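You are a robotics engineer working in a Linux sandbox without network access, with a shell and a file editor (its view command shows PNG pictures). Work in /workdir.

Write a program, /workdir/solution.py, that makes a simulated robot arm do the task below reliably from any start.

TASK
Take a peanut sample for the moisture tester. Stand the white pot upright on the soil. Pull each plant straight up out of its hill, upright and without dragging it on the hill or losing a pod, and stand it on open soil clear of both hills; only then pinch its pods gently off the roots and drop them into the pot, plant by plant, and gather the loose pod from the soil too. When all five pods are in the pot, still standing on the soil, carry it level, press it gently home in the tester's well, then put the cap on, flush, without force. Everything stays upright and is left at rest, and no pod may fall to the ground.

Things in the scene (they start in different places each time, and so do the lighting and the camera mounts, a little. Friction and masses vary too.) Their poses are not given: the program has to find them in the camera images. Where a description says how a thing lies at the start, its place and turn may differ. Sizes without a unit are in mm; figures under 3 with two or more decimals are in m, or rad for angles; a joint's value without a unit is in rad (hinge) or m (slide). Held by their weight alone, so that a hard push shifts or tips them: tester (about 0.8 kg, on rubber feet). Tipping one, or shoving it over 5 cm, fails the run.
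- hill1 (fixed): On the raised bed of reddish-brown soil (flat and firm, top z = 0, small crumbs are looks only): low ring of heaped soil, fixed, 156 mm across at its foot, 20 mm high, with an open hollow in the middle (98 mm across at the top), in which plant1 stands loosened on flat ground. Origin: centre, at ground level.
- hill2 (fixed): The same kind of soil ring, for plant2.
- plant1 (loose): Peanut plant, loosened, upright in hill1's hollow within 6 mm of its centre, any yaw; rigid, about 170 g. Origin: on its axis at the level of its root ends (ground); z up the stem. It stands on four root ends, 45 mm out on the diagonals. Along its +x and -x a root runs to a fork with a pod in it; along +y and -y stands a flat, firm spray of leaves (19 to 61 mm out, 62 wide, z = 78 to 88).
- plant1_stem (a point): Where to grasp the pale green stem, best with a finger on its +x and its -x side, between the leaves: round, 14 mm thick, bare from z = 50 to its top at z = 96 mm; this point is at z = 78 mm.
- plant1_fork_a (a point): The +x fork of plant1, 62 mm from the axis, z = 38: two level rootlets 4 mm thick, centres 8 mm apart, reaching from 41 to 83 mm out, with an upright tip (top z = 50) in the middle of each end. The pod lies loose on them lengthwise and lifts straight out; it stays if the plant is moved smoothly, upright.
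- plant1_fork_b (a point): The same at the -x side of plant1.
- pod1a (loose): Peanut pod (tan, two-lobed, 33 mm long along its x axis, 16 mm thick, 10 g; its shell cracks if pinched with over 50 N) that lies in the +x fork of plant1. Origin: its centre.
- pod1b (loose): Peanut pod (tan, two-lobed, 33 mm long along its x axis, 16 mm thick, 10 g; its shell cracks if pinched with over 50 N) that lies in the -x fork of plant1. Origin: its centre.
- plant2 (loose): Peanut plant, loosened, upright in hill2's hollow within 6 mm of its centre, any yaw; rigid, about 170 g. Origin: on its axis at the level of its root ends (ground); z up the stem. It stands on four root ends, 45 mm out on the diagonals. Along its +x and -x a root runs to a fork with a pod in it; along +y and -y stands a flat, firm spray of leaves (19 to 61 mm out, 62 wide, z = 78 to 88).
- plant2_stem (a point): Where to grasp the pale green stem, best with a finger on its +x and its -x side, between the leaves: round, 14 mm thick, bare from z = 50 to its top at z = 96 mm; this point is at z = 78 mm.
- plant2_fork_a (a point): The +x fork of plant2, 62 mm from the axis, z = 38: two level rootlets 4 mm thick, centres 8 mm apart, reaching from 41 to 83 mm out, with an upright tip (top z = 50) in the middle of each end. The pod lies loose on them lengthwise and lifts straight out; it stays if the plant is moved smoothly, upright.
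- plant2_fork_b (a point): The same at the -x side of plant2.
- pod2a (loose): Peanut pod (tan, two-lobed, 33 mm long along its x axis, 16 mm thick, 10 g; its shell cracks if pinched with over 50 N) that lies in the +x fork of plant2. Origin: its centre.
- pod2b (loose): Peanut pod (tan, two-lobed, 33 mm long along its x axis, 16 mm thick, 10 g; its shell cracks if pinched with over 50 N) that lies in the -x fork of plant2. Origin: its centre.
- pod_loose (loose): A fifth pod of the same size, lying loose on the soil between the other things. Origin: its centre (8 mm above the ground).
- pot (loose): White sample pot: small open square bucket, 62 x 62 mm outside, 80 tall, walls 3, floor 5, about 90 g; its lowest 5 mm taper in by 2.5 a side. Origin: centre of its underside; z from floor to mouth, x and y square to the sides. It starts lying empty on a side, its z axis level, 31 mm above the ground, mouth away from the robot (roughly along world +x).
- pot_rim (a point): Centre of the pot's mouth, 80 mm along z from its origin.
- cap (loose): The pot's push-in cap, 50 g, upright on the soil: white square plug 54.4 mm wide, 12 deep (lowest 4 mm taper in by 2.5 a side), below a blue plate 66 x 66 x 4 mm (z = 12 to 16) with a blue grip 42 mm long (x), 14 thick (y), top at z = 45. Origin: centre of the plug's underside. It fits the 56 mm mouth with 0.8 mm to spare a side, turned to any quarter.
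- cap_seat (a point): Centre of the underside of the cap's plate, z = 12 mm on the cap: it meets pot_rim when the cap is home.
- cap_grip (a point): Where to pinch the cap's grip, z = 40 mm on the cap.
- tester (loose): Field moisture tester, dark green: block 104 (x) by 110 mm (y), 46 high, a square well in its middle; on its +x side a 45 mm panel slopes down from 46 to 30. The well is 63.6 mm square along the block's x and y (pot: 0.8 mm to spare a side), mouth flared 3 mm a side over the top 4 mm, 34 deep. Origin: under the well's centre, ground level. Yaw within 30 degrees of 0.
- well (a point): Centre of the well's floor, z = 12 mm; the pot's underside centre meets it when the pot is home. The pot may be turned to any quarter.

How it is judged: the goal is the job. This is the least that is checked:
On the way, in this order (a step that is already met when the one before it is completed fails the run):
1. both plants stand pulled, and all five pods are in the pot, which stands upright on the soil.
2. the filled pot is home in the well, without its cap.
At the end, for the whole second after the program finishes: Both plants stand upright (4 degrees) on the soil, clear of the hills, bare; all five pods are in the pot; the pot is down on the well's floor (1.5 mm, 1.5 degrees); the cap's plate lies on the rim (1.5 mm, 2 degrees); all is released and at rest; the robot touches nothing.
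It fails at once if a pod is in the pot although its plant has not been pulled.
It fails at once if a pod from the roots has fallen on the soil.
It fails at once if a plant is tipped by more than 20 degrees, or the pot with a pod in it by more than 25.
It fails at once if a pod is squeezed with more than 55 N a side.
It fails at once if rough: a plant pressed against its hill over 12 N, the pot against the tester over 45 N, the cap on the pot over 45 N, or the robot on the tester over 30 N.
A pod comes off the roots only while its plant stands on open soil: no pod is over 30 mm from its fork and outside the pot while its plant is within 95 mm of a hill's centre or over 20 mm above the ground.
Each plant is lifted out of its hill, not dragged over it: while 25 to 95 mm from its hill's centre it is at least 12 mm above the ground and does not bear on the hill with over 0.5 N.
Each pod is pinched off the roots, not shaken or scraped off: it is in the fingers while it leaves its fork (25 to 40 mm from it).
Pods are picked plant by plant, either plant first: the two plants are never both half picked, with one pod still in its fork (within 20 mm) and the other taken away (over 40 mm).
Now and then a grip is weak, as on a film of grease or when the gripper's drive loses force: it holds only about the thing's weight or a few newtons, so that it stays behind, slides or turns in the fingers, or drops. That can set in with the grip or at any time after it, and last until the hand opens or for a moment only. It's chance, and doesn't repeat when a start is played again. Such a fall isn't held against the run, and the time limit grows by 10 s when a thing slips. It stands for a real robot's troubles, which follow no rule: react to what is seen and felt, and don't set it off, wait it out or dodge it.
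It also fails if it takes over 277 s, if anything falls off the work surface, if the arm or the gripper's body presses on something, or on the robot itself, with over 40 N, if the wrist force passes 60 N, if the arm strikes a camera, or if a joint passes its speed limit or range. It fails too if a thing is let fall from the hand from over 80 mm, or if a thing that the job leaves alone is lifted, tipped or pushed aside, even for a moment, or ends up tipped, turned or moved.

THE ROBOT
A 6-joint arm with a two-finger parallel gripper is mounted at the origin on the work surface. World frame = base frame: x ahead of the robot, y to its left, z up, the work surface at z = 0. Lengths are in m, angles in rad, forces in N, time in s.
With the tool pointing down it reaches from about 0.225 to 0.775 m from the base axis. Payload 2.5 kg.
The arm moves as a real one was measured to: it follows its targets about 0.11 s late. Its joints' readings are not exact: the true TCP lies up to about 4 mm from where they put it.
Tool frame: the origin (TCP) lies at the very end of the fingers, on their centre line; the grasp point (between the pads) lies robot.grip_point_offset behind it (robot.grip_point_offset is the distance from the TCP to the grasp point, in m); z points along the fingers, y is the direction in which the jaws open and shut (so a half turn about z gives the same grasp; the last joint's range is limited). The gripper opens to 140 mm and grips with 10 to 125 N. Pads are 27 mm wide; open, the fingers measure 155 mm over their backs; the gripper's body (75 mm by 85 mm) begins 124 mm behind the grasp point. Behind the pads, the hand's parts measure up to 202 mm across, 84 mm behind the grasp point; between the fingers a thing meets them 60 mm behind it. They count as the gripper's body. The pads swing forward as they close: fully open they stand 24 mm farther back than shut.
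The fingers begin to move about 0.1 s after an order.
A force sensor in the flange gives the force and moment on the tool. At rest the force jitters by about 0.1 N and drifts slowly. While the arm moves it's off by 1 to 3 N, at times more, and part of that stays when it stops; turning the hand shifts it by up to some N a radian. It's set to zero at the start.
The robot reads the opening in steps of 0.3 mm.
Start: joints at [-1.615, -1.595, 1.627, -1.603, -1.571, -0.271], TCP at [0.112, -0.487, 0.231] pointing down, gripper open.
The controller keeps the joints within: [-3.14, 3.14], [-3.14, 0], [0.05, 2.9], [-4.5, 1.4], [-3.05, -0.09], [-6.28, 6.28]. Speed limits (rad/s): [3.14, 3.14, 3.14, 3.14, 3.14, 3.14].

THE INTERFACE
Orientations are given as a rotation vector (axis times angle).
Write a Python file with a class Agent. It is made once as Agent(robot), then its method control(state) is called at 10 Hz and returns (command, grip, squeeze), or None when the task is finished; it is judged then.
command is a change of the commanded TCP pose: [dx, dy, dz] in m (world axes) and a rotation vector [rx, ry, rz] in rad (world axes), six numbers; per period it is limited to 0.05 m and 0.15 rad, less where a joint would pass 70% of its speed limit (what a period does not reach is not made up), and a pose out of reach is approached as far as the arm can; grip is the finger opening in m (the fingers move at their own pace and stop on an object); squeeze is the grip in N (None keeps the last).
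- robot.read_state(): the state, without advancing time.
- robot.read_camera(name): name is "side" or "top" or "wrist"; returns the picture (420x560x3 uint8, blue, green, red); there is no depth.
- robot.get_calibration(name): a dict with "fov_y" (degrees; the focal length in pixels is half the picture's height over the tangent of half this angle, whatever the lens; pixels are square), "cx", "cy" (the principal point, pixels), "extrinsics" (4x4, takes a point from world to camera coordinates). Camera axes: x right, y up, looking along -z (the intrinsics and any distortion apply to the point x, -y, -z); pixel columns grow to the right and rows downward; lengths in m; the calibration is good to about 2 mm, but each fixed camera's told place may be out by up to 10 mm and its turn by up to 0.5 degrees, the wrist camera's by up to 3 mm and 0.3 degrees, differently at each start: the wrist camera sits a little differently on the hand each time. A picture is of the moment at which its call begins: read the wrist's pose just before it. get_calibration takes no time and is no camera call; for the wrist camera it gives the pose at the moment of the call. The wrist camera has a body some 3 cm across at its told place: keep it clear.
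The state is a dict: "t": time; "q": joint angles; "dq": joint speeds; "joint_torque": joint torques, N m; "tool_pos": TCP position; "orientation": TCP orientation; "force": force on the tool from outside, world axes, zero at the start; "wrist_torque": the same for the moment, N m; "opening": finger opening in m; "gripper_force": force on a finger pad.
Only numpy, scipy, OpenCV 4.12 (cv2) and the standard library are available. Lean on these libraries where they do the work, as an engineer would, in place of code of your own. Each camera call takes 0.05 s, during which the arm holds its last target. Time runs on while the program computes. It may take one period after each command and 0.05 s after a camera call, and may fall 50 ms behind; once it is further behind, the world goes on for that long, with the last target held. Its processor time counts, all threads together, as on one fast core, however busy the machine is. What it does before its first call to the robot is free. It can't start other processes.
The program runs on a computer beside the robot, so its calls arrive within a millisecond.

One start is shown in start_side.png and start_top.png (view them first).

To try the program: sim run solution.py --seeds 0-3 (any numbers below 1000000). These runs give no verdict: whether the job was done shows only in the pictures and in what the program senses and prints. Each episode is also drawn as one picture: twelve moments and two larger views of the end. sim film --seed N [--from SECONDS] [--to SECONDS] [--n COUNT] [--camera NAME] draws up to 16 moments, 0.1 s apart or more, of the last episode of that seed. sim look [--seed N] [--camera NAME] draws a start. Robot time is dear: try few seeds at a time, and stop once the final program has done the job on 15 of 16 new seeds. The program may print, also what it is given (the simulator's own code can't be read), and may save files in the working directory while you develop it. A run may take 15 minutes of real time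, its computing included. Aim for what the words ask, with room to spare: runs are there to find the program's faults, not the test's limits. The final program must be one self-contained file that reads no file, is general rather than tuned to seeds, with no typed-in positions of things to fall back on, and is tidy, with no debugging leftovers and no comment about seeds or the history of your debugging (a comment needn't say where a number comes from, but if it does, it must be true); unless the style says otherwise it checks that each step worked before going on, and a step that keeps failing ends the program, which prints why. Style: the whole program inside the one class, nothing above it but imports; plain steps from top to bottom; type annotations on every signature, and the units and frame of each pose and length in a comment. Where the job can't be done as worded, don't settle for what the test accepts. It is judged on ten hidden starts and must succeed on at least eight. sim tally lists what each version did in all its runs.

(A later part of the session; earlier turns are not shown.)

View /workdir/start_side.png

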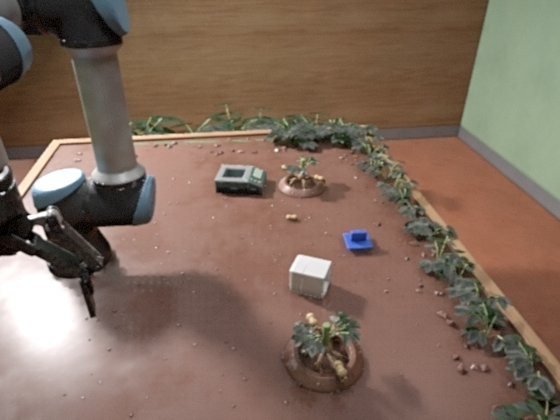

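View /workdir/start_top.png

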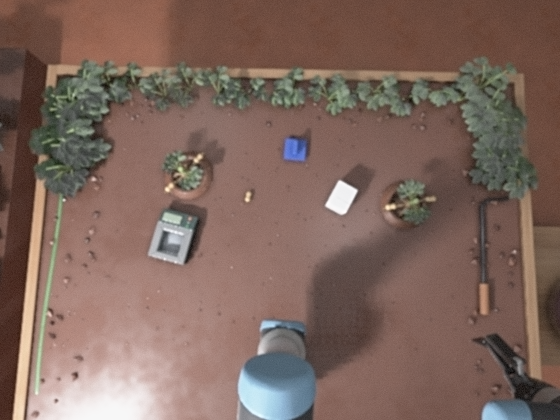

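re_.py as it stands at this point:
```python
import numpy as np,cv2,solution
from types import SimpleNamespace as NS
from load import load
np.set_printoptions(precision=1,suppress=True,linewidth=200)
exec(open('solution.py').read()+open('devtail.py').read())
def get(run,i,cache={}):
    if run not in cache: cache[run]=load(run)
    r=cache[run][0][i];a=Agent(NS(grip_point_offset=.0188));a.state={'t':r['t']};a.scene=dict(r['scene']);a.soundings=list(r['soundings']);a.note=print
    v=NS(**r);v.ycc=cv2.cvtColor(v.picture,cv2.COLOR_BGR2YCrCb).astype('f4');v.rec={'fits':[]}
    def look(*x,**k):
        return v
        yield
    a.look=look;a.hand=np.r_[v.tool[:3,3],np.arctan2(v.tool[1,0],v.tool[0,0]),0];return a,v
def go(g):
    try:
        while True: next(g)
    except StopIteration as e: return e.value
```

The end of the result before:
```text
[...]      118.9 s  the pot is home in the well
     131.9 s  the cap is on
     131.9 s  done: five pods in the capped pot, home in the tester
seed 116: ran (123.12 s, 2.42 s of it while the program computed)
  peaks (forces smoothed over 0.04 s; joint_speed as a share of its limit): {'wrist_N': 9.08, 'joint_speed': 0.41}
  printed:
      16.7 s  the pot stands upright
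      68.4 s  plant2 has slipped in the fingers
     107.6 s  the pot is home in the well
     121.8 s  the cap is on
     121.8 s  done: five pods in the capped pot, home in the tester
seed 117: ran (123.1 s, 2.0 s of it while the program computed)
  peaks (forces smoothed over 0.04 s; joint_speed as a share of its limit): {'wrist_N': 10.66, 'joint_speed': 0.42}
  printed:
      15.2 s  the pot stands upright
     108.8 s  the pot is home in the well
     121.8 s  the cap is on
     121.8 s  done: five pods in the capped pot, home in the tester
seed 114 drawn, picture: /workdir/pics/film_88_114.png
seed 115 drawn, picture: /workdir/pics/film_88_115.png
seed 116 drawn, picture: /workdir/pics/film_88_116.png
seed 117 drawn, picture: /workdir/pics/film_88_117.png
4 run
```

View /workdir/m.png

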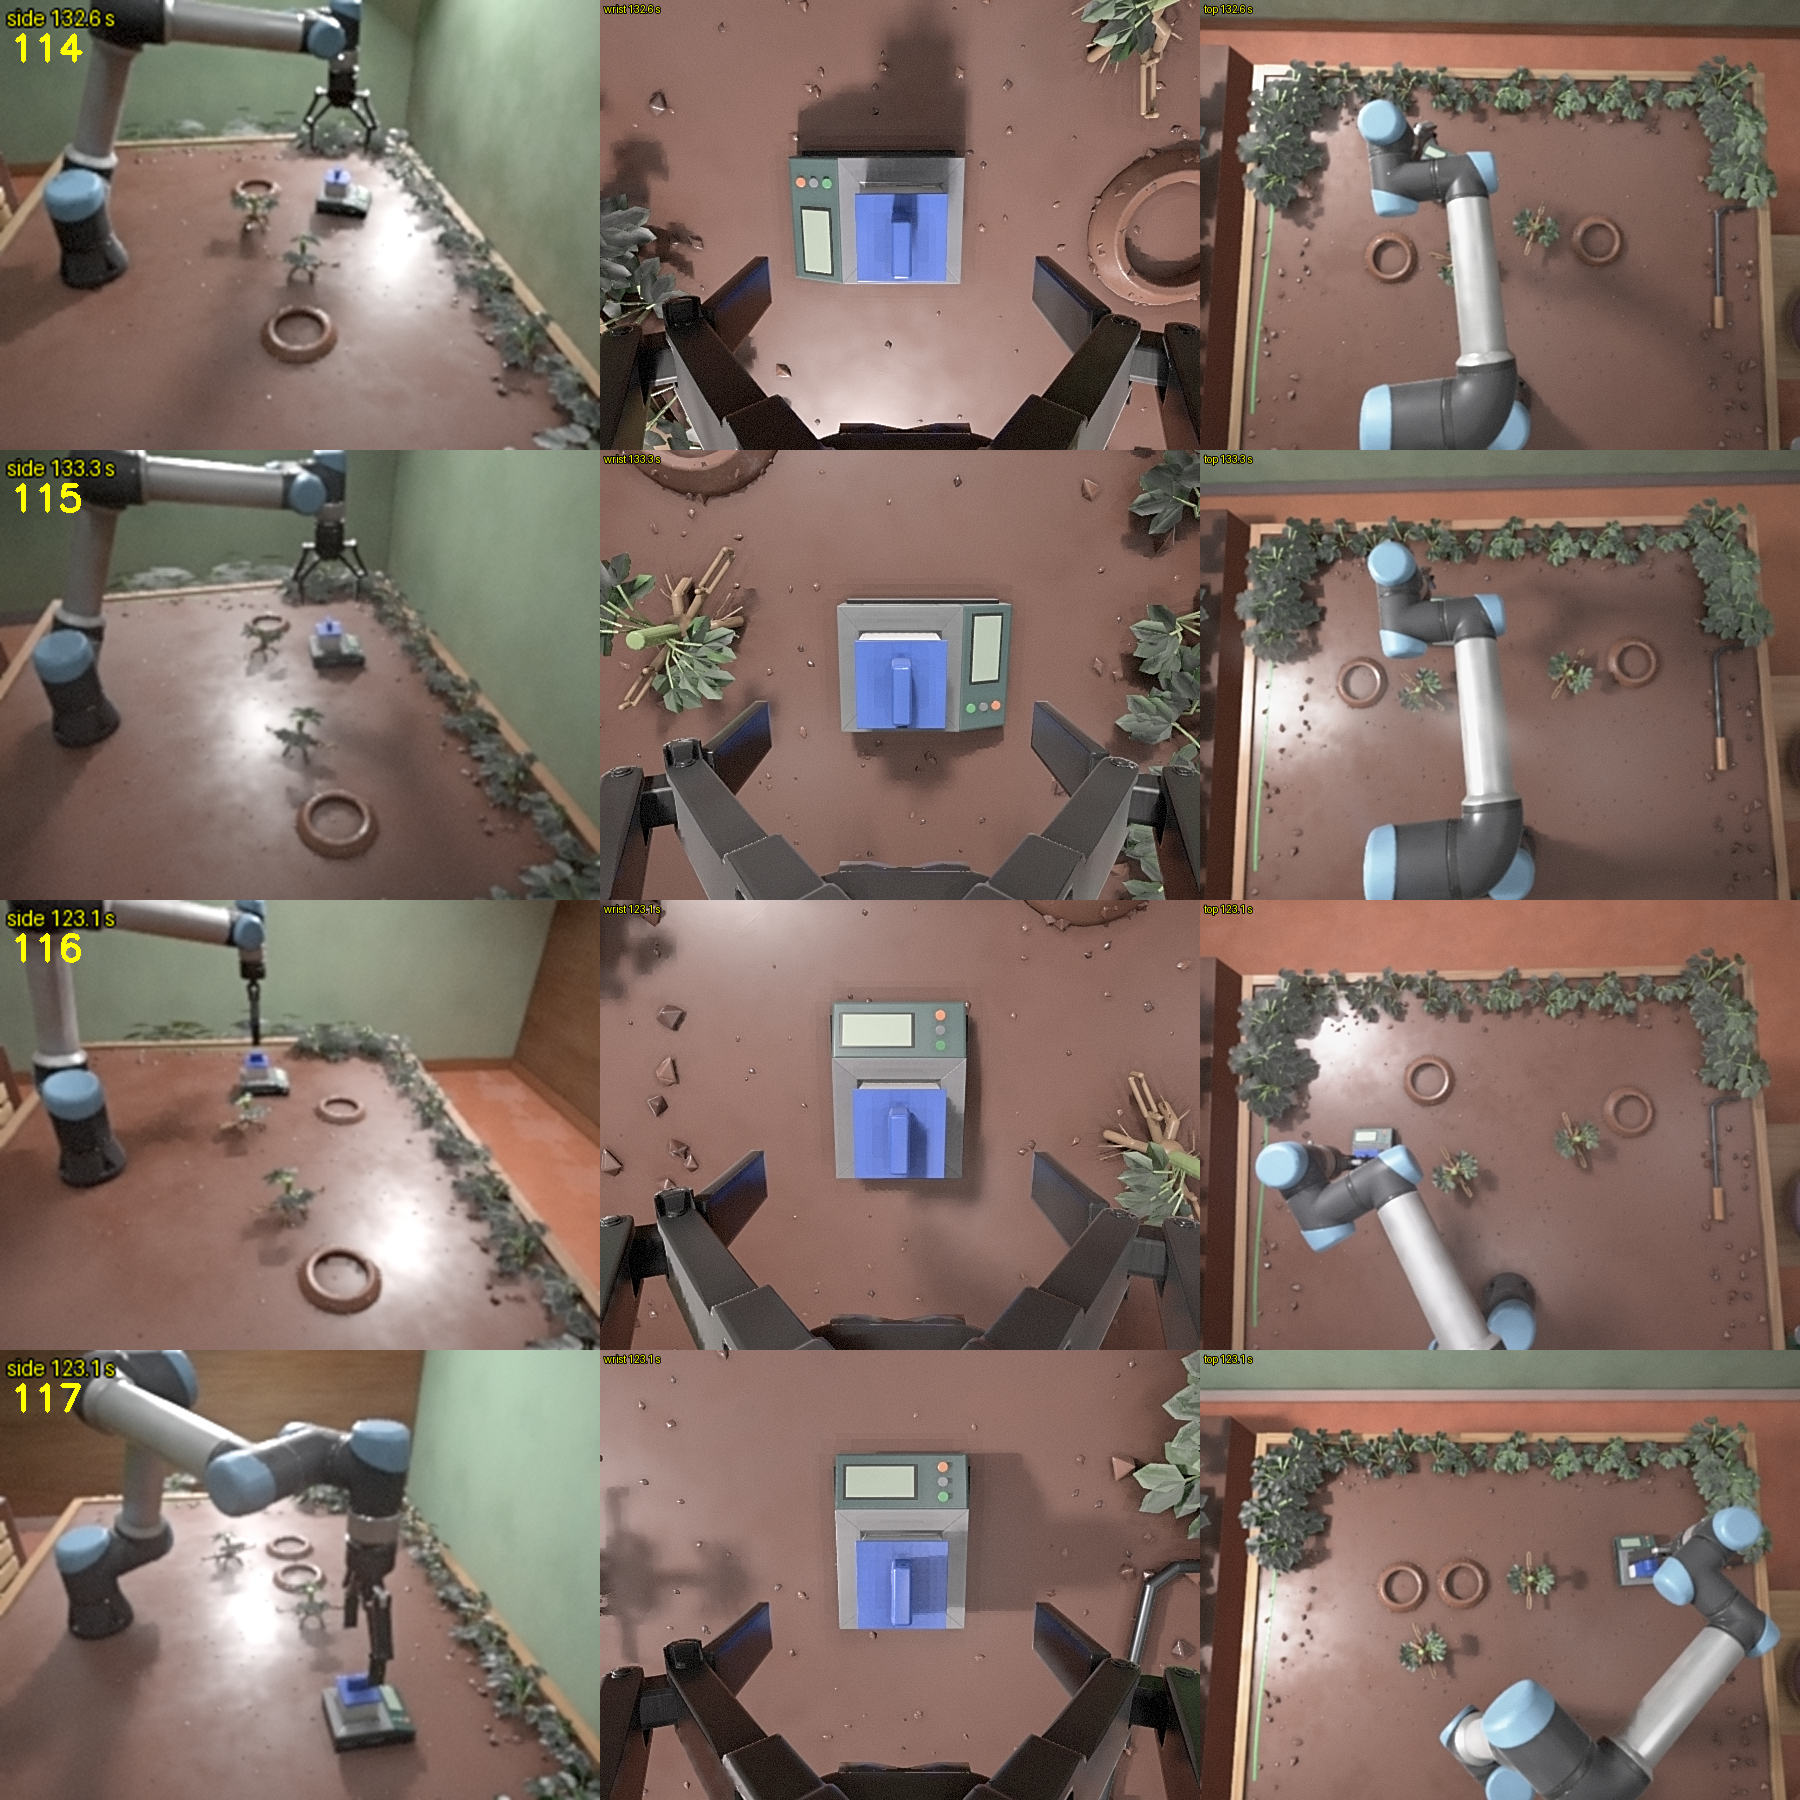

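```bash
cd /workdir && sim film --seed 115 --from 96 --to 107 --n 16 --camera wrist; sim film --seed 114 --from 109 --to 131 --n 16 --camera wrist; sim film --seed 114 --from 29.5 --to 36 --n 8 --camera wrist;  python3 -c "
import cv2,numpy as np;cv2.imwrite('m0.png',np.vstack([cv2.imread('pics/part_13_114.png'),cv2.imread('pics/part_14_114.png')]))"
```

View /workdir/pics/part_12_115.png

View /workdir/m0.png

```text
picture: /workdir/pics/part_12_115.png
picture: /workdir/pics/part_13_114.png
picture: /workdir/pics/part_14_114.png
```

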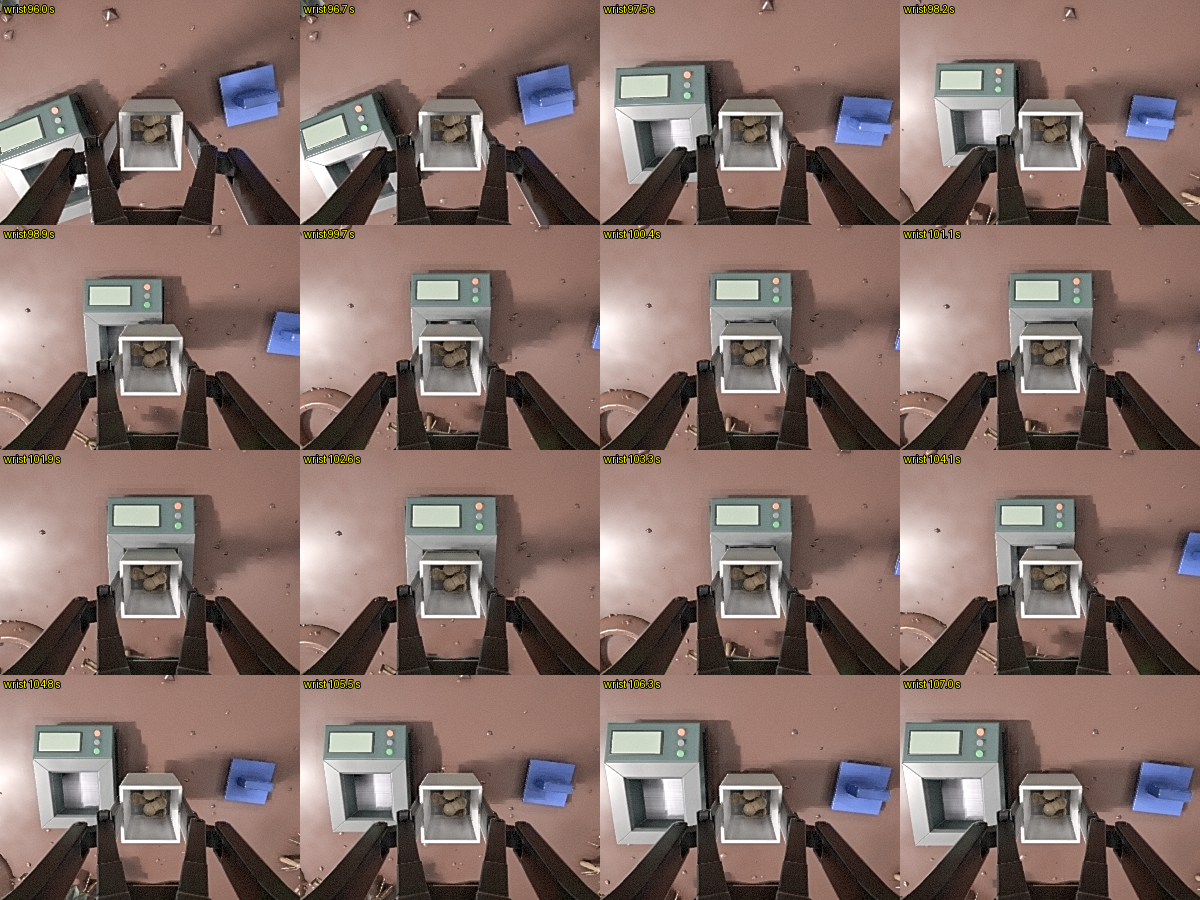

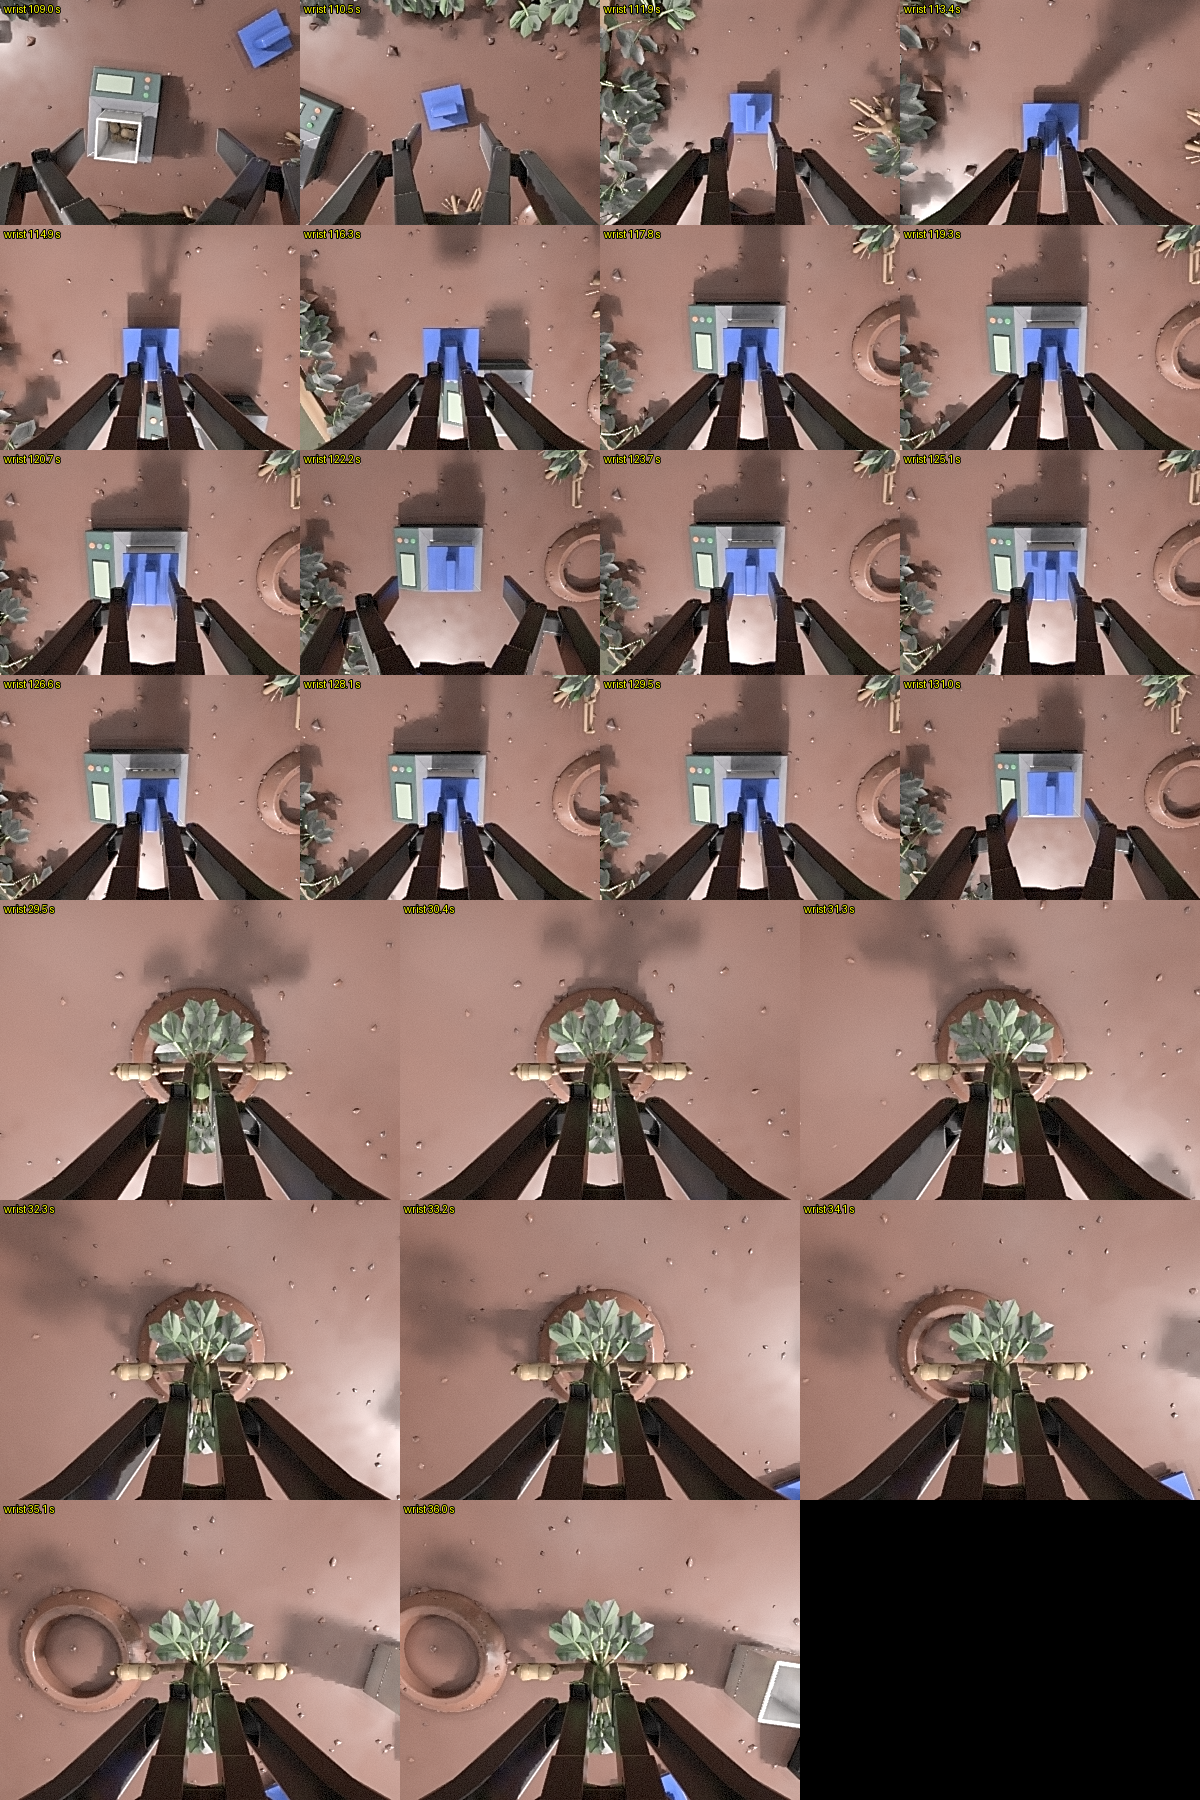

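```bash
cd /workdir && sim film --seed 114 --from 121.6 --to 122.0 --n 4 --camera wrist; sim film --seed 115 --from 99.6 --to 100.5 --n 4 --camera wrist; python3 - <<'P'
import cv2,numpy as np
o=[]
for f in ('pics/part_15_114.png','pics/part_16_115.png'):
    im=cv2.imread(f)
    o.append(np.hstack([cv2.resize(im[y+140:y+360,x+200:x+400],None,fx=2.2,fy=2.2,interpolation=cv2.INTER_CUBIC) for y in (0,450) for x in (0,600)]))
cv2.imwrite('m.png',np.vstack(o))
P
```

View /workdir/m.png

```text
picture: /workdir/pics/part_15_114.png
picture: /workdir/pics/part_16_115.png
```

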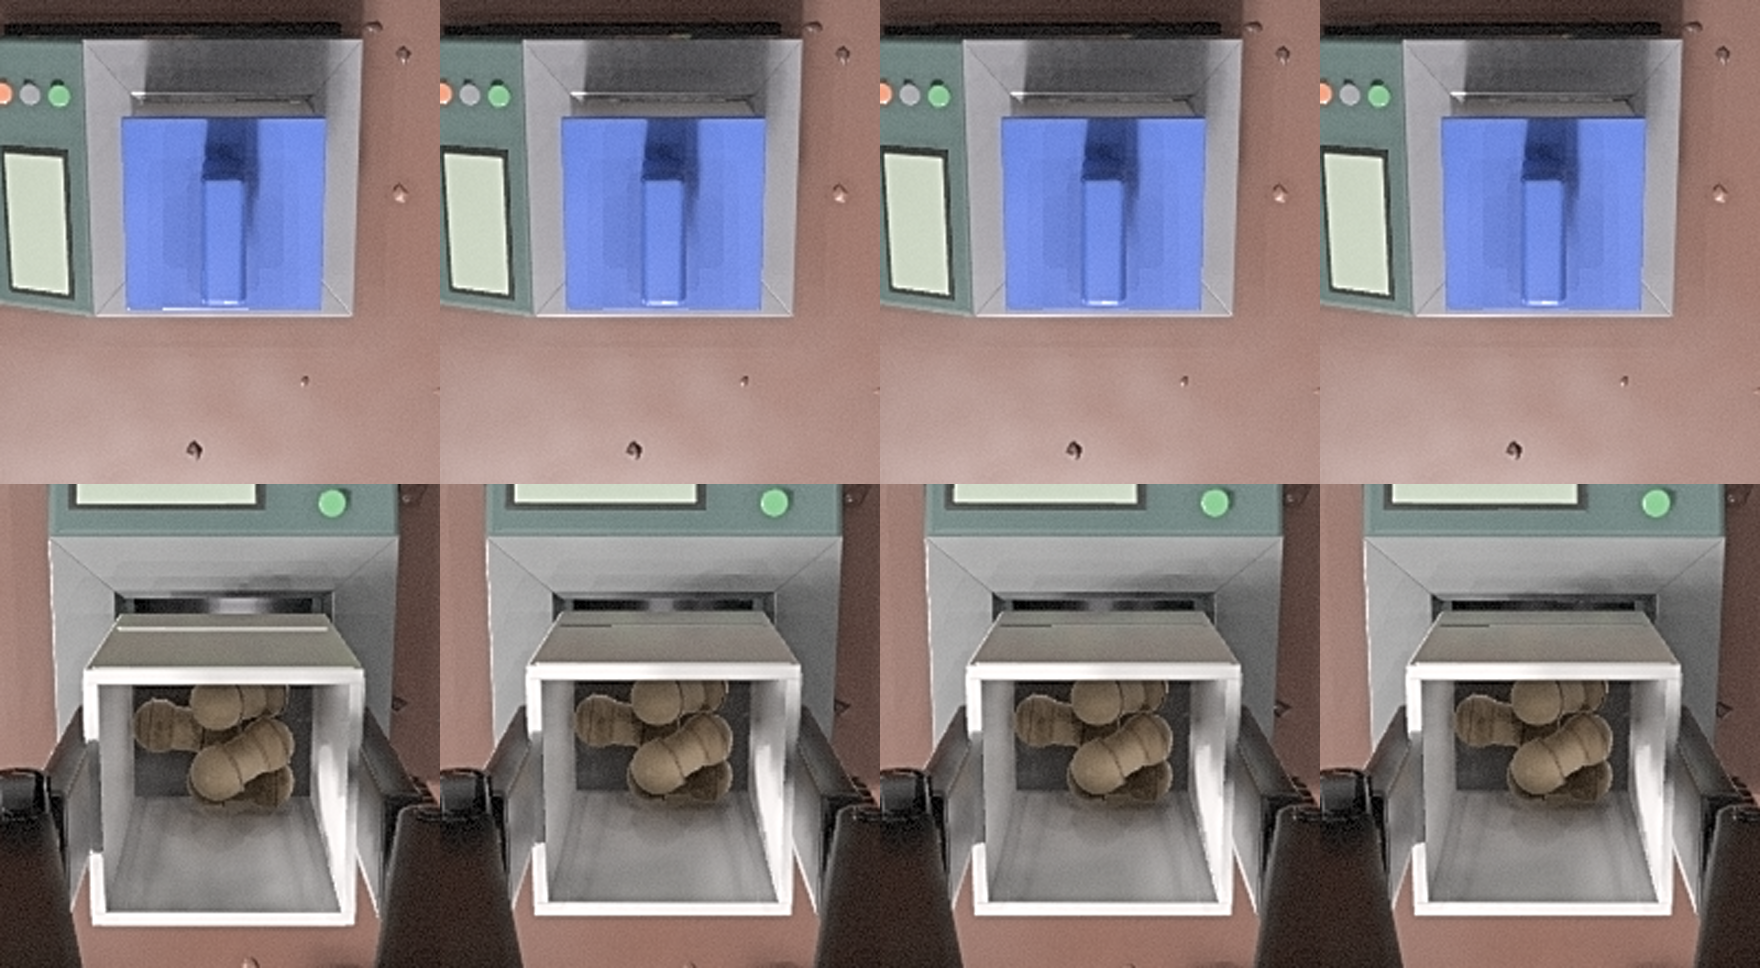

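```bash
cd /workdir && cat > pc.py <<'P'
from re_ import *
import copy
for run in "1 2 3 4 5 13 14 15 9 10 12".split():
    V=load(run)[0]
    for i,r in enumerate(V):
        F=[f for f in r['fits'] if f[2]=='cap_outline']
        if not F: continue
        a,v=get(run,i);a.note=lambda x:0
        inv=np.linalg.inv(v.tool);y=v.ycc.copy()
        held=v.opening<0.03
        o=f"{run} {i:3d} {'held' if held else 'FREE'}"
        for w in ((1,1,1),(0,0,1),(.3,.3,1)):
            v.ycc=y*np.float32(w)
            if held: p,q=a.fit(v,a.cap_outline,F[0][4],a.IN_FINGERS,(5.5,2),v.tool);p=inv@p
            else: p,q=a.best_fit(v,a.cap_outline,[f[4] for f in F[:3]],a.ON_GROUND)
            o+=f" | {q:.2f} {p[:3,3]*1e3} {np.degrees(a.yaw_of(p)):.1f}"
        print(o, '' if held else 'seat %s g %.1f'%(a.scene['pot'][:3,3]*1e3+[0,0,68],a.ground(p[:2,3])*1e3))
a,v=get('2',len(load('2')[0])-1)
P
python3 pc.py; python3 - <<'P'
from re_ import *
n=len(load('2')[0])-1
a,v=get('2',n);a.note=lambda x:0
im=cv2.imread('pics/part_15_114.png')
for y0,x0 in ((0,0),(0,600),(450,0)):
    v.picture=cv2.resize(im[y0:y0+450,x0:x0+600],(560,420),interpolation=cv2.INTER_AREA);y=cv2.cvtColor(v.picture,cv2.COLOR_BGR2YCrCb).astype('f4')
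    for w in ((1,1,1),(0,0,1),(.3,.3,1)):
        v.ycc=y*np.float32(w);p=a.read_cap(v,'cap',v.tool[:2,3],.07);print(w,p[:3,3]*1e3,p[2,2],a.fit(v,a.cap_outline,p,a.ON_GROUND,(2,))[1])
P
```

```text
1  54 FREE | 0.99 [612.9  20.2  -0.9] 1.2 | 0.96 [613.   20.1   0.5] 1.1 | 0.96 [613.   20.2  -0. ] 1.1 seat [642.2 210.   79.4] g -0.7
1  55 held | 0.98 [ 0.1  0.4 22.7] 179.6 | 0.98 [ 0.2  0.3 21.4] 179.9 | 0.98 [ 0.2  0.3 21.8] 179.7 
1  56 held | 0.95 [ 0.2  0.3 22.8] 179.7 | 0.98 [ 0.3  0.4 21.6] 179.6 | 0.99 [ 0.3  0.3 21.9] 179.7 
1  57 held | 1.00 [ 0.3  0.3 22.5] 179.8 | 0.95 [ 0.3  0.3 21.6] 179.8 | 0.98 [ 0.3  0.3 21.9] 179.8 
1  58 held | 1.00 [ 0.2  0.1 22.4] 179.9 | 0.98 [ 0.1  0.2 21.3] 179.9 | 0.99 [ 0.1  0.2 21.9] 180.0 
1  59 held | 0.98 [ 0.3  0.1 22.3] 179.9 | 0.96 [ 0.2  0.2 21.5] 179.7 | 0.99 [ 0.2  0.2 21.8] 179.9 
1  60 held | 0.95 [ 0.2 -0.  22.7] -180.0 | 0.95 [ 0.2  0.  21.2] -179.9 | 0.99 [ 0.2  0.1 21.8] -179.8 
1  61 held | 0.93 [-0.1  0.2 23. ] 179.3 | 0.98 [ 0.1  0.3 21.9] 179.8 | 0.96 [ 0.1  0.3 22.1] 179.7 
1  62 held | 0.96 [-0.3  0.2 23.6] 179.9 | 0.98 [-0.2  0.3 22.6] 179.9 | 0.96 [-0.3  0.2 23. ] 179.9 
1  63 held | 0.94 [-0.4  0.2 23.5] 179.8 | 0.94 [-0.1  0.4 22.4] 179.9 | 0.95 [-0.2  0.3 22.8] 179.9 
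1  64 FREE | 0.97 [642.2 210.2  76.9] 63.2 | 0.98 [642.3 210.   78.1] 63.4 | 0.98 [642.2 210.1  77.5] 63.3 seat [642.2 210.   79.4] g -1.8
2  70 FREE | 0.98 [624.3  11.4  -3. ] 2.0 | 1.00 [624.2  11.2  -2.4] 1.9 | 0.98 [624.2  11.2  -2.2] 2.0 seat [599.2 224.6  76.1] g -2.1
2  71 held | 1.00 [-0.4 -0.4 23.2] 180.0 | 0.97 [ 0.1 -0.2 22.3] -179.8 | 0.97 [-0.1 -0.3 22.6] -179.9 
2  72 held | 0.99 [-0.4 -0.3 23.4] 179.6 | 0.98 [-0.  -0.2 22.6] -179.9 | 0.98 [-0.1 -0.2 22.8] 180.0 
2  73 held | 1.00 [-0.5 -0.3 23.6] 179.8 | 0.95 [-0.1 -0.2 22.7] -179.9 | 0.99 [-0.2 -0.2 22.9] 180.0 
2  74 held | 0.99 [-0.2 -0.4 23.1] -179.7 | 0.94 [ 0.2 -0.3 22.1] -179.5 | 0.98 [ 0.  -0.3 22.5] -179.8 
2  75 held | 0.98 [-0.2 -0.4 23.2] -179.8 | 0.93 [ 0.2 -0.3 22.3] -179.7 | 0.99 [ 0.1 -0.3 22.5] -179.9 
2  76 held | 0.98 [-0.1 -0.3 22.8] 179.9 | 0.99 [ 0.  -0.3 22.7] -179.9 | 0.99 [ 0.  -0.3 22.7] -179.9 
2  77 held | 0.94 [-0.2 -0.1 24.3] 180.0 | 0.96 [-0.2 -0.2 23.2] -179.7 | 0.96 [-0.1 -0.2 23.4] -179.9 
2  78 FREE | 0.99 [599.1 224.5  75.9] 9.3 | 0.97 [599.1 224.6  76.3] 8.9 | 1.00 [599.1 224.6  76.3] 9.1 seat [599.2 224.6  76.1] g -3.2
3  66 FREE | 0.97 [640.3  -3.9  -3.9] 30.5 | 0.97 [640.5  -4.2  -2.9] 30.8 | 0.97 [640.6  -4.6  -1.8] 30.5 seat [624.2 200.3  75.5] g -2.6
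3  67 held | 0.92 [-0.3  0.  22. ] 0.1 | 0.89 [-0.1 -0.1 22.2] 0.0 | 0.89 [-0.2 -0.  22. ] 0.1 
3  68 held | 0.90 [-0.4  0.  22.3] 0.2 | 0.87 [-0.1 -0.1 21.8] 0.1 | 0.90 [-0.2 -0.1 21.9] 0.2 
3  69 held | 0.99 [-0.5  0.1 22.1] 0.1 | 0.98 [ 0.1  0.  21.3] -0.1 | 0.98 [-0.1  0.  21.6] 0.1 
3  70 held | 1.00 [-0.5  0.  21.9] -0.0 | 0.98 [ 0.3  0.  20.4] 0.1 | 0.95 [-0. -0. 21.] 0.3 
3  71 held | 0.95 [-0.1 -0.2 21.4] 0.9 | 0.94 [-0.   0.1 21.1] 0.1 | 0.98 [-0.  -0.  21.3] 0.5 
3  72 held | 0.98 [-0.3 -0.1 21.9] 0.6 | 0.95 [-0.   0.1 21.2] -0.0 | 0.98 [-0.2 -0.  21.4] 0.4 
3  73 held | 0.95 [ 0.  -0.1 22.6] -0.1 | 0.98 [-0.4 -0.  22.9] 0.3 | 0.89 [-0.1 -0.  22.8] 0.0 
3  74 FREE | 0.90 [624.6 200.8  76.8] 67.8 | 0.98 [624.4 200.5  75.3] 67.9 | 0.98 [624.5 200.5  75. ] 67.9 seat [624.2 200.3  75.5] g -3.7
4  71 FREE | 0.97 [654.2  60.6  -3.6] 63.4 | 0.98 [654.2  60.3  -2.6] 63.2 | 0.95 [654.2  60.5  -3. ] 63.3 seat [ 554.7 -395.4   74.9] g -3.2
4  72 held | 0.99 [-0.  -0.2 23.4] -0.7 | 0.99 [ 0.4 -0.  22.7] -0.5 | 0.98 [ 0.2 -0.1 22.8] -0.4 
4  73 held | 0.95 [-0.1 -0.1 23.3] -0.8 | 0.95 [ 0.4 -0.  22.2] -0.5 | 0.95 [ 0.3 -0.1 22.6] -0.4 
4  74 held | 0.95 [-0.2 -0.2 23.4] -0.4 | 0.96 [ 0.2 -0.1 22.6] -0.3 | 0.95 [ 0.1 -0.2 22.7] -0.3 
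4  75 held | 0.98 [-0.1 -0.1 23.4] -0.8 | 0.98 [ 0.4 -0.  22.5] -0.5 | 0.99 [ 0.2 -0.1 22.5] -0.5 
4  76 held | 0.94 [-0.2 -0.2 23.4] -0.6 | 0.98 [ 0.2  0.1 23.1] -0.4 | 0.91 [ 0.2 -0.1 22.6] -0.2 
4  77 held | 0.94 [-0.2 -0.3 23.3] -0.5 | 0.95 [ 0.2 -0.1 23.3] -0.2 | 0.94 [ 0.2 -0.2 22.9] -0.2 
4  78 held | 0.93 [-0.2 -0.3 23.1] -0.5 | 0.96 [ 0.2 -0.1 22.9] -0.4 | 0.96 [ 0.  -0.2 22.7] -0.2 
4  79 held | 0.93 [-0.3 -0.2 23.1] -0.5 | 0.98 [ 0.1 -0.2 22.8] -0.1 | 0.93 [-0.  -0.2 22.6] -0.2 
4  80 held | 0.93 [-0.3 -0.3 23.2] -0.4 | 0.91 [ 0.1 -0.1 22.5] -0.3 | 0.89 [-0.1 -0.2 22.7] -0.3 
4  81 held | 0.93 [-0.3 -0.3 22.7] -0.2 | 0.95 [-0.  -0.2 23. ] -0.1 | 0.93 [-0.2 -0.2 22.8] -0.2 
4  82 held | 0.93 [-0.4 -0.3 22.8] -0.3 | 0.96 [-0.  -0.3 23. ] -0.1 | 0.92 [-0.2 -0.2 22.8] -0.1 
4  83 held | 0.91 [-0.2 -0.2 24.5] 0.5 | 0.98 [-0.  -0.2 23.9] -0.0 | 0.98 [-0.  -0.3 23.9] 0.4 
4  84 FREE | 0.85 [ 554.6 -395.2   74.3] 3.2 | 0.96 [ 554.9 -395.3   76.4] 3.1 | 0.96 [ 554.9 -395.3   76.2] 3.1 seat [ 554.7 -395.4   74.9] g -4.3
5  69 FREE | 0.99 [628.3  13.   -2.7] 75.4 | 0.96 [628.3  13.   -2.1] 75.0 | 0.96 [628.2  13.   -2.6] 75.1 seat [610.  197.5  76.9] g -2.8
5  70 held | 0.96 [-0.5 -0.2 23.9] 0.0 | 0.98 [-0.  -0.1 22.9] 0.1 | 0.99 [-0.2 -0.1 23.4] 0.1 
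5  71 held | 0.96 [-0.5 -0.2 23.8] 0.1 | 0.93 [-0.  -0.2 23.1] 0.3 | 0.96 [-0.2 -0.2 23.4] 0.3 
5  72 held | 0.96 [-0.3 -0.2 24. ] 0.0 | 0.98 [ 0.2 -0.  22.8] -0.1 | 0.98 [ 0.1 -0.1 23.3] -0.1 
5  73 held | 1.00 [-0.3 -0.1 24. ] -0.2 | 0.98 [ 0.  -0.1 23. ] 0.1 | 0.99 [-0.1 -0.2 23.3] 0.1 
5  74 held | 0.99 [-0.2 -0.1 23.9] -0.2 | 0.94 [ 0.  -0.1 22.9] 0.0 | 0.98 [-0.1 -0.1 23.3] 0.0 
5  75 held | 1.00 [-0.1 -0.2 23.7] -0.1 | 0.98 [ 0.2 -0.3 23. ] 0.1 | 0.99 [ 0.  -0.2 23.3] 0.0 
5  76 held | 1.00 [-0.1 -0.2 23.8] -0.1 | 0.93 [ 0.2 -0.2 22.9] -0.1 | 0.98 [ 0.1 -0.2 23.3] -0.1 
5  77 held | 0.93 [-0.2 -0.2 24.5] 0.3 | 0.94 [-0.4 -0.  24.5] 0.1 | 0.95 [-0.3 -0.1 24.5] 0.2 
5  78 FREE | 0.94 [609.7 197.4  75.6] 28.9 | 0.97 [609.9 197.4  76.2] 29.1 | 0.98 [609.8 197.3  75.9] 29.1 seat [610.  197.5  76.9] g -3.0
13  23 FREE | 0.99 [623.3 -22.9  -3.5] 19.9 | 0.95 [623.4 -23.4  -2.2] 20.0 | 0.98 [623.4 -23.1  -2.9] 19.9 seat [608.  198.   75.6] g -3.4
13  24 held | 0.99 [-0.1 -0.3 22.8] 180.0 | 0.97 [ 0.4 -0.3 22.1] -179.9 | 0.97 [ 0.3 -0.3 22.3] -179.9 
13  25 held | 0.99 [-0.  -0.3 22.8] 179.8 | 0.98 [ 0.3 -0.2 22.2] 179.8 | 0.98 [ 0.2 -0.3 22.5] 179.9 
13  26 held | 0.99 [-0.1 -0.3 23. ] 179.8 | 0.97 [ 0.2 -0.2 22.2] 180.0 | 0.97 [ 0.2 -0.3 22.5] 180.0 
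13  27 held | 0.94 [ 0.1 -0.2 34.9] 180.0 | 0.96 [ 0.6 -0.2 34. ] -180.0 | 0.99 [ 0.5 -0.2 34.3] 180.0 
13  28 FREE | 0.98 [619.2  46.4  -2.8] 25.1 | 0.98 [619.4  46.4  -1.7] 25.0 | 0.97 [619.3  46.4  -2.2] 25.1 seat [608.  198.   75.6] g -3.8
13  29 held | 0.98 [-0.3 -0.2 23.2] 179.9 | 0.92 [-0.1 -0.1 22.4] 179.9 | 0.99 [-0.2 -0.2 22.9] 179.9 
13  30 held | 0.95 [-0.2 -0.2 23.2] 179.8 | 0.93 [-0.1 -0.2 22.7] -180.0 | 0.93 [-0.2 -0.2 23. ] -180.0 
13  31 held | 0.98 [-0.2 -0.3 23.1] 179.9 | 0.90 [-0.1 -0.3 22. ] -179.9 | 0.99 [-0.2 -0.3 22.8] -179.9 
13  32 held | 1.00 [-0.2 -0.4 23.1] -179.8 | 0.94 [ 0.  -0.4 22.4] -179.6 | 0.98 [-0.1 -0.3 22.8] -179.7 
13  33 FREE | 0.95 [629.5  58.7  -3.3] 38.3 | 0.90 [629.8  59.   -1.2] 38.3 | 0.94 [629.6  58.8  -2.4] 38.3 seat [608.  198.   75.6] g -3.9
13  34 held | 0.97 [-0.4 -0.2 22.5] 179.9 | 0.94 [-0.1 -0.2 21.4] -179.9 | 0.93 [-0.2 -0.2 21.9] -180.0 
13  35 held | 0.98 [-0.4 -0.2 22.6] 179.9 | 0.86 [-0.1 -0.2 22.1] -179.8 | 0.87 [-0.2 -0.2 22.4] -179.8 
13  36 held | 1.00 [-0.4 -0.3 22.3] 179.8 | 0.92 [-0.2 -0.3 21.4] -179.9 | 0.95 [-0.3 -0.3 22.1] -180.0 
13  37 held | 0.99 [-0.4 -0.3 22.5] 179.9 | 0.93 [-0.1 -0.3 21.6] -180.0 | 0.99 [-0.2 -0.3 22. ] 180.0 
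13  38 held | 1.00 [-0.4 -0.4 22.7] -179.9 | 0.94 [-0.3 -0.4 21.9] -179.8 | 0.97 [-0.3 -0.4 22.3] -179.8 
13  39 held | 0.99 [-0.6 -0.3 23.1] -179.8 | 0.95 [-0.7 -0.2 22.9] -180.0 | 0.97 [-0.6 -0.2 22.9] -179.9 
13  40 FREE | 0.97 [608.  197.9  75.4] 27.8 | 0.93 [608.2 197.9  76.4] 27.9 | 0.96 [608.1 197.9  76. ] 27.8 seat [608.  198.   75.6] g -4.3
14  30 FREE | 0.98 [644.8 -19.9  -3.4] 14.6 | 0.96 [645.2 -19.8  -1.7] 14.7 | 0.97 [645.1 -19.8  -2.4] 14.6 seat [638.5 227.6  75.1] g -3.5
14  31 held | 0.99 [-0.1 -0.3 22.9] 179.8 | 0.98 [ 0.3 -0.3 21.7] -179.9 | 0.97 [ 0.2 -0.3 22. ] -179.9 
14  32 held | 0.99 [ 0.1 -0.3 22.7] 179.8 | 0.94 [ 0.3 -0.2 21.9] 179.8 | 0.93 [ 0.3 -0.3 22.2] 179.8 
14  33 held | 0.98 [-0.3 -0.3 22.9] 179.8 | 0.95 [ 0.1 -0.2 22. ] 179.7 | 0.99 [-0.  -0.3 22.3] 179.8 
14  34 held | 0.98 [-0.  -0.4 22.7] 179.9 | 0.97 [ 0.2 -0.3 22. ] 180.0 | 0.99 [ 0.1 -0.4 22.3] -180.0 
14  35 held | 0.99 [-0.3 -0.5 22.8] -179.8 | 0.95 [ 0.3 -0.4 21.7] -180.0 | 0.98 [ 0.2 -0.4 22.1] -180.0 
14  36 held | 0.99 [-0.2 -0.5 22.8] -179.8 | 0.98 [ 0.2 -0.5 21.7] -179.7 | 0.99 [ 0.  -0.4 22.2] -179.8 
14  37 held | 0.99 [-0.3 -0.5 22.8] -179.7 | 0.90 [-0.  -0.5 22.4] -179.9 | 0.99 [-0.1 -0.5 22.6] -179.8 
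14  38 FREE | 0.16 [665.  211.9  -2.4] 44.0 | 0.14 [667.9 153.9  76. ] 88.2 | 0.08 [664.6 213.4  -5.7] 40.3 seat [638.5 227.6  75.1] g -4.5
14  39 FREE | 0.80 [662.   96.9   8.9] 0.6 | 0.78 [661.2 109.9  30.9] 0.6 | 0.79 [661.9  97.8  10.8] 0.7 seat [638.5 227.6  75.1] g -3.8
14  40 FREE | 0.66 [662.   87.8 -67.2] 0.3 | 0.61 [661.6  87.8 -57.8] 1.3 | 0.70 [662.1  88.5 -56.2] 0.5 seat [638.5 227.6  75.1] g -3.8
15  27 FREE | 0.98 [657.1  82.3  -3.2] 57.8 | 0.97 [657.2  82.3  -2.4] 58.0 | 0.97 [657.2  82.3  -2.7] 57.9 seat [ 549.7 -387.2   75.2] g -3.0
15  28 held | 0.99 [-1.3 -0.2 22.9] -179.9 | 0.93 [-1.2 -0.2 22.3] -180.0 | 0.94 [-1.3 -0.2 22.7] -180.0 
15  29 held | 0.99 [-1.4 -0.3 23.4] -179.7 | 0.93 [-1.4 -0.3 23.3] -179.9 | 0.95 [-1.4 -0.3 23.3] -179.8 
15  30 held | 0.99 [-1.4 -0.3 23.2] -179.7 | 0.94 [-1.3 -0.3 22.8] -179.8 | 0.98 [-1.3 -0.3 22.9] -179.8 
15  31 held | 0.97 [-1.4 -0.3 23.3] -179.7 | 0.95 [-1.3 -0.2 22.8] -179.9 | 0.97 [-1.3 -0.2 23. ] -179.9 
15  32 held | 0.99 [-1.4 -0.3 23.3] -179.7 | 0.95 [-1.2 -0.3 23. ] -179.9 | 0.99 [-1.3 -0.3 23. ] -179.9 
15  33 held | 1.00 [-1.4 -0.3 23.4] -179.7 | 0.98 [-1.2 -0.3 22.9] -179.7 | 1.00 [-1.3 -0.3 23. ] -179.7 
15  34 held | 0.99 [-1.5 -0.2 23.6] -180.0 | 0.93 [-1.2 -0.3 23.1] -180.0 | 0.98 [-1.3 -0.3 23.3] -180.0 
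15  35 held | 0.99 [-1.4 -0.2 23.6] 180.0 | 0.94 [-1.3 -0.3 23.2] -179.9 | 0.98 [-1.3 -0.3 23.2] -179.9 
15  36 held | 1.00 [-1.3 -0.2 23.5] 180.0 | 0.94 [-1.  -0.3 22.6] -179.9 | 0.97 [-1.1 -0.2 23.1] -180.0 
15  37 held | 0.98 [-1.5 -0.2 23.6] 180.0 | 0.94 [-1.2 -0.2 22.9] -179.8 | 0.97 [-1.3 -0.2 23.2] -179.9 
15  38 held | 0.96 [-1.4 -0.1 23.6] 179.9 | 0.99 [-1.2 -0.2 23.4] -179.9 | 0.97 [-1.2 -0.2 23.3] -179.9 
15  39 held | 0.96 [ 1.7  0.1 32.6] -179.9 | 0.79 [ 1.1  0.1 31.8] 179.8 | 1.00 [ 1.8  0.1 32.5] -179.7 
15  40 FREE | 0.93 [ 549.5 -387.4   75.6] 27.3 | 0.94 [ 549.4 -387.4   76. ] 27.5 | 0.94 [ 549.4 -387.4   76. ] 27.5 seat [ 549.7 -387.2   75.2] g -4.2
9  83 FREE | 0.98 [712.3  26.1  -3.8] 69.7 | 0.99 [712.4  25.8  -3.4] 69.6 | 0.97 [712.4  25.9  -3.5] 69.7 seat [ 557.7 -358.5   75.2] g -2.2
9  84 held | 1.00 [-0.6 -0.2 22.9] -0.3 | 0.98 [-0.5 -0.2 22.7] 0.1 | 0.99 [-0.5 -0.2 22.5] -0.1 
9  85 held | 0.97 [-0.7 -0.2 23.2] -0.4 | 0.97 [-0.5 -0.2 23.1] 0.1 | 0.97 [-0.5 -0.2 22.9] 0.0 
9  86 held | 0.98 [-0.7 -0.2 23.1] -0.3 | 0.98 [-0.4 -0.1 22.8] 0.0 | 0.98 [-0.4 -0.2 22.7] -0.1 
9  87 held | 0.98 [-0.8 -0.2 23.6] -0.3 | 0.98 [-0.4 -0.1 23. ] 0.0 | 0.98 [-0.4 -0.2 22.8] -0.1 
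9  88 held | 1.00 [-0.7 -0.2 23.4] -0.4 | 0.98 [-0.4 -0.1 22.8] 0.1 | 0.98 [-0.4 -0.2 22.8] -0.0 
9  89 held | 0.98 [-0.7 -0.3 23.5] -0.2 | 0.93 [-0.3 -0.2 22.7] -0.1 | 0.91 [-0.3 -0.2 22.8] -0.1 
9  90 held | 0.99 [-0.6 -0.4 23.4] 0.0 | 0.95 [-0.3 -0.3 22.9] 0.0 | 0.98 [-0.3 -0.3 22.9] -0.1 
9  91 held | 0.98 [-0.6 -0.4 23.5] 0.0 | 0.93 [-0.2 -0.2 22.7] -0.1 | 0.97 [-0.3 -0.2 22.8] -0.1 
9  92 held | 0.94 [-0.3 -0.3 22.9] -0.1 | 0.95 [-0.3 -0.2 22.8] 0.1 | 0.95 [-0.3 -0.3 22.8] 0.1 
(1, 1, 1) [603.  226.1  65.6] 0.9999999999999999 0.9026548672566371
(0, 0, 1) [603.  226.2  60.8] 0.9999999999999999 0.8849557522123894
(0.3, 0.3, 1) [604.2 226.3  62.7] 0.9971953491630512 0.9009009009009009
(1, 1, 1) [602.9 226.1  65.5] 0.9999999999999999 0.911504424778761
(0, 0, 1) [602.9 226.3  61.3] 0.9999999999999999 0.9380530973451328
(0.3, 0.3, 1) [602.8 226.2  62.1] 0.9999999999999999 0.911504424778761
(1, 1, 1) [602.9 226.2  65.6] 0.9999999999999999 0.8938053097345132
(0, 0, 1) [602.9 226.3  61.2] 0.9999999999999999 0.9292035398230089
(0.3, 0.3, 1) [602.8 226.2  62.1] 0.9999999999999999 0.8938053097345132
```

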